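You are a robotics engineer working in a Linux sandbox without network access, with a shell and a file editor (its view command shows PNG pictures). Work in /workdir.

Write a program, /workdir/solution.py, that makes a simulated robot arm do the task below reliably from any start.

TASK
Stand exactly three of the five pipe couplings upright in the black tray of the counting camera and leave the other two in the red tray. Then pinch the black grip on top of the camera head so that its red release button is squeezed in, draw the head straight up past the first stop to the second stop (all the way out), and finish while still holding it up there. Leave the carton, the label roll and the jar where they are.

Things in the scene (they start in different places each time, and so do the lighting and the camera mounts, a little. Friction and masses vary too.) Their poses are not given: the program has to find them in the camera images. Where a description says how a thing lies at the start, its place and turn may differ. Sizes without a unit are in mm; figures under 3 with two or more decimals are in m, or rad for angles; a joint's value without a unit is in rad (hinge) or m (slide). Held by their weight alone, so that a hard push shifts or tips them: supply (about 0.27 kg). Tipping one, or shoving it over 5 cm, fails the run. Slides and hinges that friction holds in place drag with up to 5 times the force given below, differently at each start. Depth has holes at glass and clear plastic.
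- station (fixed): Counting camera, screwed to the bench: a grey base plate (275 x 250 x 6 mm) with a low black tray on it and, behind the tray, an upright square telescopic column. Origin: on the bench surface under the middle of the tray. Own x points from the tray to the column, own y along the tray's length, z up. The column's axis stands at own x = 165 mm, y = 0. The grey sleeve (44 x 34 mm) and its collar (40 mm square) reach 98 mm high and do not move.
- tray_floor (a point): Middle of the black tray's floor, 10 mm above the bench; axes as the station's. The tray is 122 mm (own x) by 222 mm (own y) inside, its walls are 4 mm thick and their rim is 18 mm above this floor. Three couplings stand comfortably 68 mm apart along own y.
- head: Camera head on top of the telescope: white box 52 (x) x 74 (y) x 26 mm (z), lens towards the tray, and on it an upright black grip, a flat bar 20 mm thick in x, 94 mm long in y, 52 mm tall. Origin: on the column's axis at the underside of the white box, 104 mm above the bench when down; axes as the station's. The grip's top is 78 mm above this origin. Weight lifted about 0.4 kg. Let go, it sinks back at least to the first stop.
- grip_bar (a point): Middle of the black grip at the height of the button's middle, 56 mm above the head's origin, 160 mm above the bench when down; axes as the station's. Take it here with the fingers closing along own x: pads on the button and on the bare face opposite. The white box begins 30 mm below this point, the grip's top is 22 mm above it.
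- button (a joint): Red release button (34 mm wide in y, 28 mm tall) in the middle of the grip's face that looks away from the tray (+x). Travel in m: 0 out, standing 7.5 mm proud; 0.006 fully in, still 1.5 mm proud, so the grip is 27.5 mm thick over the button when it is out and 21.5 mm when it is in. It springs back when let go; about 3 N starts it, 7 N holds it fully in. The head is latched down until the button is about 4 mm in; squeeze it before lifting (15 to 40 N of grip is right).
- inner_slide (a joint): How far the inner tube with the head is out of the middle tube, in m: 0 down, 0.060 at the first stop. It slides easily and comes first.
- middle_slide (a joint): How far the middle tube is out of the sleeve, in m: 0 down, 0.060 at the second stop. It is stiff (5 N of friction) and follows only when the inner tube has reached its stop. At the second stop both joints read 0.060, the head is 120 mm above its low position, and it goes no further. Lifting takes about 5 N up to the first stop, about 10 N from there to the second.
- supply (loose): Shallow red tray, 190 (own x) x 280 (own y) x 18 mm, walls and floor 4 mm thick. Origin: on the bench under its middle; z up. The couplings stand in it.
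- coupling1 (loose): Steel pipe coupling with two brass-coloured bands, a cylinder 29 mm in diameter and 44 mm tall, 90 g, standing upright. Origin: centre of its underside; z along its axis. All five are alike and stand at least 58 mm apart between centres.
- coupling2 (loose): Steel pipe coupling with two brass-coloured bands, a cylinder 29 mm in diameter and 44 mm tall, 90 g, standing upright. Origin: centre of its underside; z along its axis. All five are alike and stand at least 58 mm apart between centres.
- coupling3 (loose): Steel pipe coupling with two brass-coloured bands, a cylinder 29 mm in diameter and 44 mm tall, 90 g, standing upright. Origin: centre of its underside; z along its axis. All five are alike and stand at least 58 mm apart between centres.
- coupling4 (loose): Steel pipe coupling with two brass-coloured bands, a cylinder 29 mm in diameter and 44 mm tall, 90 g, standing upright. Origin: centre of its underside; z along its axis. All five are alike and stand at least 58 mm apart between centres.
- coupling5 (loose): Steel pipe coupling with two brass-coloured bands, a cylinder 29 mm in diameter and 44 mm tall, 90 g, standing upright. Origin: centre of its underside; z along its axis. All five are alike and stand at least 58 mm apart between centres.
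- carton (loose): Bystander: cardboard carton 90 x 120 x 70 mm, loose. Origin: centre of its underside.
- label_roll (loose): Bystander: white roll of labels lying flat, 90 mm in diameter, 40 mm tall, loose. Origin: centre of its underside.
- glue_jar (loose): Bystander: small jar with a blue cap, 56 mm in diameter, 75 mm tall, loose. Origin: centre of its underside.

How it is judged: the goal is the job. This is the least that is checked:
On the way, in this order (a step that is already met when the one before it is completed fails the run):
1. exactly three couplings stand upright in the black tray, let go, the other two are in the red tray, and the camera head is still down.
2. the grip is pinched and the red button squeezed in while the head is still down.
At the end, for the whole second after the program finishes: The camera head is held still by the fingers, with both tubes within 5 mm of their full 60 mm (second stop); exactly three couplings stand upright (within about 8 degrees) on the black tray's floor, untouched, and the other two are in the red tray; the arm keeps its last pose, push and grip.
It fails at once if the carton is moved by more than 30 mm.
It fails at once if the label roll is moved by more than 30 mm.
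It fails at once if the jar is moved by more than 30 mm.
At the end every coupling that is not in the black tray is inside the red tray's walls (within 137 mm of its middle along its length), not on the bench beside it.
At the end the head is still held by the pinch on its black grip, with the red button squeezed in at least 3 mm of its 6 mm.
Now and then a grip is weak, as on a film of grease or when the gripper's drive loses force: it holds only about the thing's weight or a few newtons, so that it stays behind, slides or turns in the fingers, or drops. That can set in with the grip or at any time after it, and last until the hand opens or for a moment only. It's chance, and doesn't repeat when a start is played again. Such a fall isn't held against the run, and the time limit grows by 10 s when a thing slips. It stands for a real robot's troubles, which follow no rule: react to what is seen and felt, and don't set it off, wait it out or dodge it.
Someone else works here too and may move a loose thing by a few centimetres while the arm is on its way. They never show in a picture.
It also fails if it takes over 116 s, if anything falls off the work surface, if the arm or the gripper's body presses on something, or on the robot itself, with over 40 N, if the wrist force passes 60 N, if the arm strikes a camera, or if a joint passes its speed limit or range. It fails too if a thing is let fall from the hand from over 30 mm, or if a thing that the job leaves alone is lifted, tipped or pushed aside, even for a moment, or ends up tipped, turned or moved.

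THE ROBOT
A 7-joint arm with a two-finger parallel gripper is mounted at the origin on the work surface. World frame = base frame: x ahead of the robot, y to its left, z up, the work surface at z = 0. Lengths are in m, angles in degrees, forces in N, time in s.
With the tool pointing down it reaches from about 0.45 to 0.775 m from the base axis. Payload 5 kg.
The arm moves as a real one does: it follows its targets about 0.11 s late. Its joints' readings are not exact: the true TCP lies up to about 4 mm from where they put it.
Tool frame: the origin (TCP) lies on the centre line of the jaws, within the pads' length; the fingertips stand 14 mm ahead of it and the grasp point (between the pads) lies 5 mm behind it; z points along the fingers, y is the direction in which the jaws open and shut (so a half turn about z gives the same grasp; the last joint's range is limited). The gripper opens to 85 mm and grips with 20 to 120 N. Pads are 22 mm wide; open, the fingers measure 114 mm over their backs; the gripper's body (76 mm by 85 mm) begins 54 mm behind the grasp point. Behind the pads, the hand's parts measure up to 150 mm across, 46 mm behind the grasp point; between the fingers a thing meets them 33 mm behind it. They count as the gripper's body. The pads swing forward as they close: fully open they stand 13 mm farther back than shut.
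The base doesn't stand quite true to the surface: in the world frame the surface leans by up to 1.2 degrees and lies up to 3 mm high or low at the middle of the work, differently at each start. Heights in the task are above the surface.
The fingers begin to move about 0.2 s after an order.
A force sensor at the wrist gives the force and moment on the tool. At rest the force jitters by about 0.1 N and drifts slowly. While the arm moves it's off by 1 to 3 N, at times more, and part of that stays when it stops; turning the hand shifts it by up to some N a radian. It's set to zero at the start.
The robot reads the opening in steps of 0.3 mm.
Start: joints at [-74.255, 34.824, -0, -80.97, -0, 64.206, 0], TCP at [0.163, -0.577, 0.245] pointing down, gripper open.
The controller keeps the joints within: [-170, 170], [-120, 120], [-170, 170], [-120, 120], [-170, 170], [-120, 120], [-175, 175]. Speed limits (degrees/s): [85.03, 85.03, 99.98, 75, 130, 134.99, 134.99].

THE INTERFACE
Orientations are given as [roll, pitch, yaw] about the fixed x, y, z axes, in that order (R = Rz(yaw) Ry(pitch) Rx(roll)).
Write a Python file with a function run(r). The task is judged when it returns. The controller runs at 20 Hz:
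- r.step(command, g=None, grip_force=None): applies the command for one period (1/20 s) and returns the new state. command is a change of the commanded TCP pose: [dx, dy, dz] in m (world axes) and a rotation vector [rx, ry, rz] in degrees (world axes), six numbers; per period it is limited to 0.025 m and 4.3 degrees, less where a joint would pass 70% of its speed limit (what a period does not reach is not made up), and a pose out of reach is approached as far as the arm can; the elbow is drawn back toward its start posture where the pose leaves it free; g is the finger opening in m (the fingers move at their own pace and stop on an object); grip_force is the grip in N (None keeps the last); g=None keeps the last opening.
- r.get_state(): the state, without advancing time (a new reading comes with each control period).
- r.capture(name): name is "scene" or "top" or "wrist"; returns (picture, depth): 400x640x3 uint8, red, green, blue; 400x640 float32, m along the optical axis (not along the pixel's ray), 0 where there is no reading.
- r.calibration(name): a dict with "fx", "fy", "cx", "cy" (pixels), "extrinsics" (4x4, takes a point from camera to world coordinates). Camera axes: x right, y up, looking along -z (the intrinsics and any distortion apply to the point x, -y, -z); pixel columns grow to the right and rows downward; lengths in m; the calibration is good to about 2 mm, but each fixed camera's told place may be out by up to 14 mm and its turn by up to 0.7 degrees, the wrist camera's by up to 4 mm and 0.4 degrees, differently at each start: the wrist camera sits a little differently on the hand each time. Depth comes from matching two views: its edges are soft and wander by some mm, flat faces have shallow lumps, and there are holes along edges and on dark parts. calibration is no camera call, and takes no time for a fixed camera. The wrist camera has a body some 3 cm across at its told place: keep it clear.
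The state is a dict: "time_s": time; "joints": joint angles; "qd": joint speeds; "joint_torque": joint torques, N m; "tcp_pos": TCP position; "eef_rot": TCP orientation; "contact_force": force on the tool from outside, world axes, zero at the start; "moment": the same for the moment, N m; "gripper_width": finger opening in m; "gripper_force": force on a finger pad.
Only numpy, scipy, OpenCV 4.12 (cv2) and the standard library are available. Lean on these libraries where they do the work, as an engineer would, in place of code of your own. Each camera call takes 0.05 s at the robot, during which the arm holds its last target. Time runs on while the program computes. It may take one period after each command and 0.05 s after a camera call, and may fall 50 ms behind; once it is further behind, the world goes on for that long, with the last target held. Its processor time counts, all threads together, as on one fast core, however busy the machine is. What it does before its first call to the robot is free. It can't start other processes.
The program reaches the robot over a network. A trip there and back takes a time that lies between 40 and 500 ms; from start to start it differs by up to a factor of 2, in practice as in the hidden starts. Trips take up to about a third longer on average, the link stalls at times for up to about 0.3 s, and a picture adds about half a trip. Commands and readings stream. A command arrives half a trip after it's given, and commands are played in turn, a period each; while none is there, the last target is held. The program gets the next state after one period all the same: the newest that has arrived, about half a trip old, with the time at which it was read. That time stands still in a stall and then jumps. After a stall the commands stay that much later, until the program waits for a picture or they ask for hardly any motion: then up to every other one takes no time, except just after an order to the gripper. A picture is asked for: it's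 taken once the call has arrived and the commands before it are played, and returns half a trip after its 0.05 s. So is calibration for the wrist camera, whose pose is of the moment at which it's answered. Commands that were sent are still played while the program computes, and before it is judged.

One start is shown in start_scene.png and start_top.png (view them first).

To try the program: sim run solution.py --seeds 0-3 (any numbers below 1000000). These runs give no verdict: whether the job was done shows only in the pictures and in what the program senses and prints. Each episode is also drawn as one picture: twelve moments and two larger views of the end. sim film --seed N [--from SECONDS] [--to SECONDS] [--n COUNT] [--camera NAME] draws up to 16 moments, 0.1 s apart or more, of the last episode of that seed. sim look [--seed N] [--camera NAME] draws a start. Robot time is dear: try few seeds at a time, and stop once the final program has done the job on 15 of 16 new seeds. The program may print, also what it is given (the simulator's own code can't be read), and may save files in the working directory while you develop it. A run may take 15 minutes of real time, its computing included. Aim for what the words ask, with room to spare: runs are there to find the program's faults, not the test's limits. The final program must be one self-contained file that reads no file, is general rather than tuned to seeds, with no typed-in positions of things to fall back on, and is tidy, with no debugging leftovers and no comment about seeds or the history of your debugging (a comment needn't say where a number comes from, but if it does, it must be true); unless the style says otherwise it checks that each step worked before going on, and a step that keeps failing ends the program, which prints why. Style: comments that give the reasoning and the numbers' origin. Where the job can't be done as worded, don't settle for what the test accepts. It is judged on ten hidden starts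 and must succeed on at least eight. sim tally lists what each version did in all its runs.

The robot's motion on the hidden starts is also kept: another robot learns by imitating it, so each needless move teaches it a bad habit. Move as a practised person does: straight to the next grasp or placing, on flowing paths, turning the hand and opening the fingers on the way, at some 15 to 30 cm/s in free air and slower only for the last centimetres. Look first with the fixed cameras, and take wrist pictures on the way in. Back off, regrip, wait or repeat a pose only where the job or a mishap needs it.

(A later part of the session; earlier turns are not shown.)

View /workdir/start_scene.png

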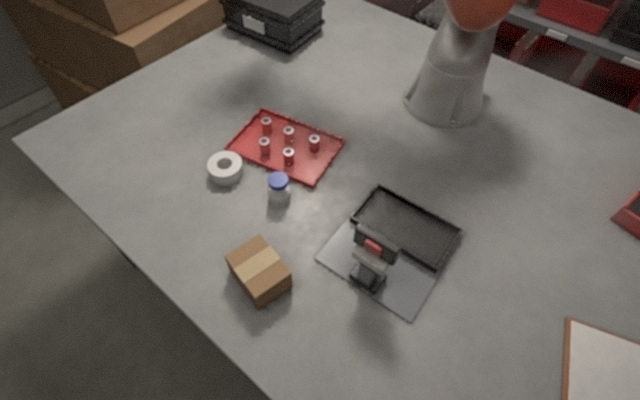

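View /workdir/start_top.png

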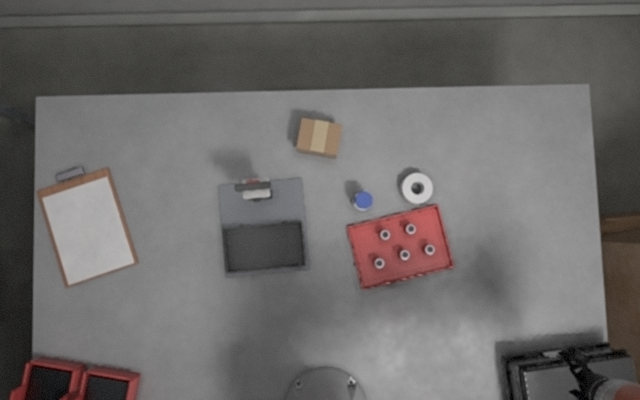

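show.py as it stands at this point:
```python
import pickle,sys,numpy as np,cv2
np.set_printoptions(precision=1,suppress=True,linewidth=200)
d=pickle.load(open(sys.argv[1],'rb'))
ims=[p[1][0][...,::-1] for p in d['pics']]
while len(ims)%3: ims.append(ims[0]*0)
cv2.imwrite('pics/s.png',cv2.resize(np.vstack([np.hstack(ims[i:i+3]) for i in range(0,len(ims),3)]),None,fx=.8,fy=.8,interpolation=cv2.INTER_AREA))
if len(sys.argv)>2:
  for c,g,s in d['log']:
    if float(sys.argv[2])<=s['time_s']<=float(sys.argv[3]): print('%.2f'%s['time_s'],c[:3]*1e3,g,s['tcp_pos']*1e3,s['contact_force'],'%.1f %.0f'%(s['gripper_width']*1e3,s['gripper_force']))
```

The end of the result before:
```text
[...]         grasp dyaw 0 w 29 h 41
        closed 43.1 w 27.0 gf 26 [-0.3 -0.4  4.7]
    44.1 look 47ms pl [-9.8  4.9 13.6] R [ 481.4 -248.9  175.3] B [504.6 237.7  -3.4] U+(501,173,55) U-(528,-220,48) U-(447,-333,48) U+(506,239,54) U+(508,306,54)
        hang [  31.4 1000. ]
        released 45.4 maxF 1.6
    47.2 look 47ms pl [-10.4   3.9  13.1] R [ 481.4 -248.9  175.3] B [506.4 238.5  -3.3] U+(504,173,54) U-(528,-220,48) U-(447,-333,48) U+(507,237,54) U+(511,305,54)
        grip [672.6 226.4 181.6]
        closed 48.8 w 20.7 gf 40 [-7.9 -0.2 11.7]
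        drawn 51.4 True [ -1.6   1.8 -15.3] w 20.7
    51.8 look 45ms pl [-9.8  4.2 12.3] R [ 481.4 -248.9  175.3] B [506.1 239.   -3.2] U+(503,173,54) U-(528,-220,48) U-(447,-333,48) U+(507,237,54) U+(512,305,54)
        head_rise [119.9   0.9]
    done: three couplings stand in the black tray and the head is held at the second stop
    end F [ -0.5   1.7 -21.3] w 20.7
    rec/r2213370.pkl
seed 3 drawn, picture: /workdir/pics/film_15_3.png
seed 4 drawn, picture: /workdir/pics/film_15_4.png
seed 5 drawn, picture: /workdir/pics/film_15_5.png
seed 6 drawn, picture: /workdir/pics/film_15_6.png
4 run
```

```bash
cd /workdir; cat > rp.py <<'E'
import pickle,sys,numpy as np,cv2,solution as S
np.set_printoptions(precision=1,suppress=True,linewidth=200)
class R:
    def __init__(s,d): s.d=d;s.i=0;s.st=d['pics'][0][2]
    def get_state(s): return s.st
    def step(s,*a,**k): return s.st
    def capture(s,n): p=s.d['pics'][s.i];s.i+=1;s.st=p[2];return p[1]
    def calibration(s,n): return s.d['cal'][n]
def views(f):
    d=pickle.load(open(f,'rb'));r=R(d);j=S.Job(r);w=j.world
    for k in range(1,len(d['pics'])):
        if d['pics'][k][0]!='wrist': break
        st=d['pics'][k][2];held=None
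        if .024<st['gripper_width']<.046:
            held=last if last is not None else w.couplings[0]
        w.look(held=held)
        near=min(w.couplings,key=lambda c:np.linalg.norm(c.xy-st['tcp_pos'][:2]))
        if held: held.xy=st['tcp_pos'][:2].copy();held.top=.054
        else: last=near
        yield k,j,w,held,near,d['pics'][k][1]
def ortho(w,c):
    p=w.points;q=((p[:,:2]-c)*2000+200).astype(int);ok=((q>=0)&(q<400)).all(1);g=np.zeros((400,400));np.maximum.at(g,(399-q[ok,0],399-q[ok,1]),p[ok,2])
    return cv2.applyColorMap(np.clip(cv2.dilate(g,np.ones((2,2)))/.07*255,0,255).astype(np.uint8),cv2.COLORMAP_TURBO)
if __name__=='__main__':
    T=[]
    for f,ks in (('rec/r2210591.pkl',(1,3)),('rec/r2213370.pkl',(2,4))):
        for k,j,w,held,near,pic in views(f):
            if k in ks: T.append(np.hstack([pic[0][...,::-1],ortho(w,w.arm.state['tcp_pos'][:2])]))
            if k==4 and len(T)==4:
                xy,h=w.points[:,:2],w.points[:,2];ab=h-w.floor(xy);l=np.flatnonzero((ab>.037)&(ab<.052))
                for g in S.clusters(xy[l],.002):
                    g=l[g];print(len(g),np.hstack(S.outline(xy[g]))*1e3,np.percentile(ab[g],[35,65,95])*1e3)
    cv2.imwrite('pics/s.png',np.vstack(T))
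E
python3 rp.py; python3 show.py rec/r2213370.pkl 4.5 6.2;python3 rp.py >/dev/null
```

View /workdir/pics/s.png

```text
3251 [ 445.9 -331.7   27.    27.  3104. ] [43.9 44.5 45.4]
2382 [ 463.2 -243.9   29.    26.7 1516.3] [43.6 44.4 45.3]
2800 [ 517.  -296.    28.8   26.8 3073.1] [43.8 44.5 45.3]
1535 [ 530.5 -221.2   35.2   20.1  897.1] [43.7 44.4 45.4]
7353 [ 609.2 -324.9   71.7   28.3 1269. ] [39.5 40.1 41. ]
4.53 [0. 0. 0.] 0.0 [ 462.1 -163.2   42.8] [ 0.4 -0.4  0. ] 45.6 0
4.58 [0. 0. 0.] 0.0 [ 462.  -163.1   42.8] [ 0.4 -0.4 -0.2] 38.2 0
4.62 [0. 0. 0.] 0.0 [ 462.  -163.2   42.8] [ 0.5 -0.3 -0. ] 30.4 0
4.67 [0. 0. 0.] 0.0 [ 462.1 -163.2   42.9] [-1.   0.2  7.8] 27.0 26
4.72 [0. 0. 0.] 0.0 [ 462.1 -163.2   42.9] [-0.6  0.1  6.1] 27.0 26
4.78 [ 0.  -0.   1.4] None [ 462.1 -163.2   42.9] [-0.6  0.1  6.2] 27.0 26
4.83 [0.  0.  2.6] None [ 462.1 -163.2   42.9] [-0.6  0.1  6.2] 27.0 26
4.88 [0. 0. 5.] None [ 462.1 -163.2   42.9] [ 0.2 -0.2  2.5] 27.0 25
4.92 [0. 0. 7.] None [ 462.  -163.2   42.8] [ 0.3 -0.3  0. ] 27.6 9
4.97 [0. 0. 9.] None [ 461.9 -163.2   43. ] [ 0.3 -0.4 -1. ] 27.8 4
5.03 [ 0.  0. 11.] None [ 462.  -163.1   44. ] [ 0.4  0.  -0.9] 27.8 4
5.08 [ 0.1  1.6 10.5] None [ 462.  -163.1   46.3] [ 0.8 -0.5 -1.9] 27.8 4
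5.12 [0.3 3.8 7.9] None [ 461.9 -163.1   50.4] [ 1.4 -0.8 -2.8] 27.8 3
5.17 [0.5 5.9 5.5] None [ 461.9 -163.1   56.5] [ 0.7 -0.5 -1.8] 27.8 2
5.22 [0.7 8.3 3.4] None [ 461.9 -163.1   64.5] [-0.5 -0.5 -2.1] 27.6 2
5.28 [ 1.  10.9  1.1] None [ 462.  -162.9   74.2] [ 0.9 -0.6 -1.3] 21.5 0
5.33 [ 1.1 12.9 -0.1] None [ 462.2 -161.8   84.2] [ 0.6 -1.8 -0. ] 13.5 0
5.38 [ 0.9  9.7 -0.1] None [ 462.6 -158.8   92.7] [ 1.6 -1.8  0.9] 5.5 0
5.42 [ 0.6  6.4 -0.1] None [ 463.1 -153.7   99.2] [ 0.5 -2.6  1.7] 0.3 0
5.47 [ 0.3  3.2 -0. ] None [ 463.8 -146.5  103.6] [ 1.4 -2.8  2.3] 0.0 0
5.53 [-0.1 -1.2  0. ] 0.055 [ 464.7 -136.8  105.8] [ 0.7 -1.7  2.5] 0.0 0
5.58 [-0.2 -2.3  0.1] 0.055 [ 465.7 -125.5  106.7] [ 1.2 -0.1  1.5] 0.0 0
5.62 [-0.4 -4.4  0.1] 0.055 [ 466.5 -115.4  106.9] [0.6 1.7 1. ] 0.0 0
5.67 [-0.5 -6.1  0.2] 0.055 [ 467.1 -107.8  107. ] [0.8 2.4 1. ] 0.0 0
5.72 [-0.7 -7.8  0.2] 0.055 [ 467.5 -103.3  107. ] [0.5 3.2 0.3] 0.0 0
5.78 [-0.8 -9.6 -0. ] 0.055 [ 467.4 -102.4  106.9] [0.3 1.4 0.2] 0.0 0
5.83 [-0.8 -9.6 -0. ] 0.055 [ 467.3 -103.7  107. ] [-0.   1.4 -0. ] 0.0 0
5.88 [-0.7 -7.8 -0. ] 0.055 [ 467.  -107.1  107.1] [ 0.8  1.4 -0.1] 2.3 0
5.92 [-0.5 -6.1 -0. ] 0.055 [ 466.6 -112.3  107.3] [0.3 1.8 0.1] 9.5 0
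5.97 [-0.4 -4.4 -0. ] 0.055 [ 466.  -119.4  107.4] [0.5 1.9 0.4] 16.9 0
6.03 [-0.2 -2.2 -0. ] 0.055 [ 465.3 -127.9  107.5] [ 0.1 -0.8 -0.1] 24.7 0
6.08 [-0.1 -1.3 -0. ] 0.055 [ 464.5 -137.   107.5] [-0.4 -0.8  1.2] 32.1 0
6.12 [0. 0. 0.] None [ 463.7 -145.2  107.5] [-0.1 -1.7  0.4] 39.6 0
6.17 [0. 0. 0.] None [ 463.1 -151.9  107.5] [-0.  -1.7 -0. ] 47.1 0
```

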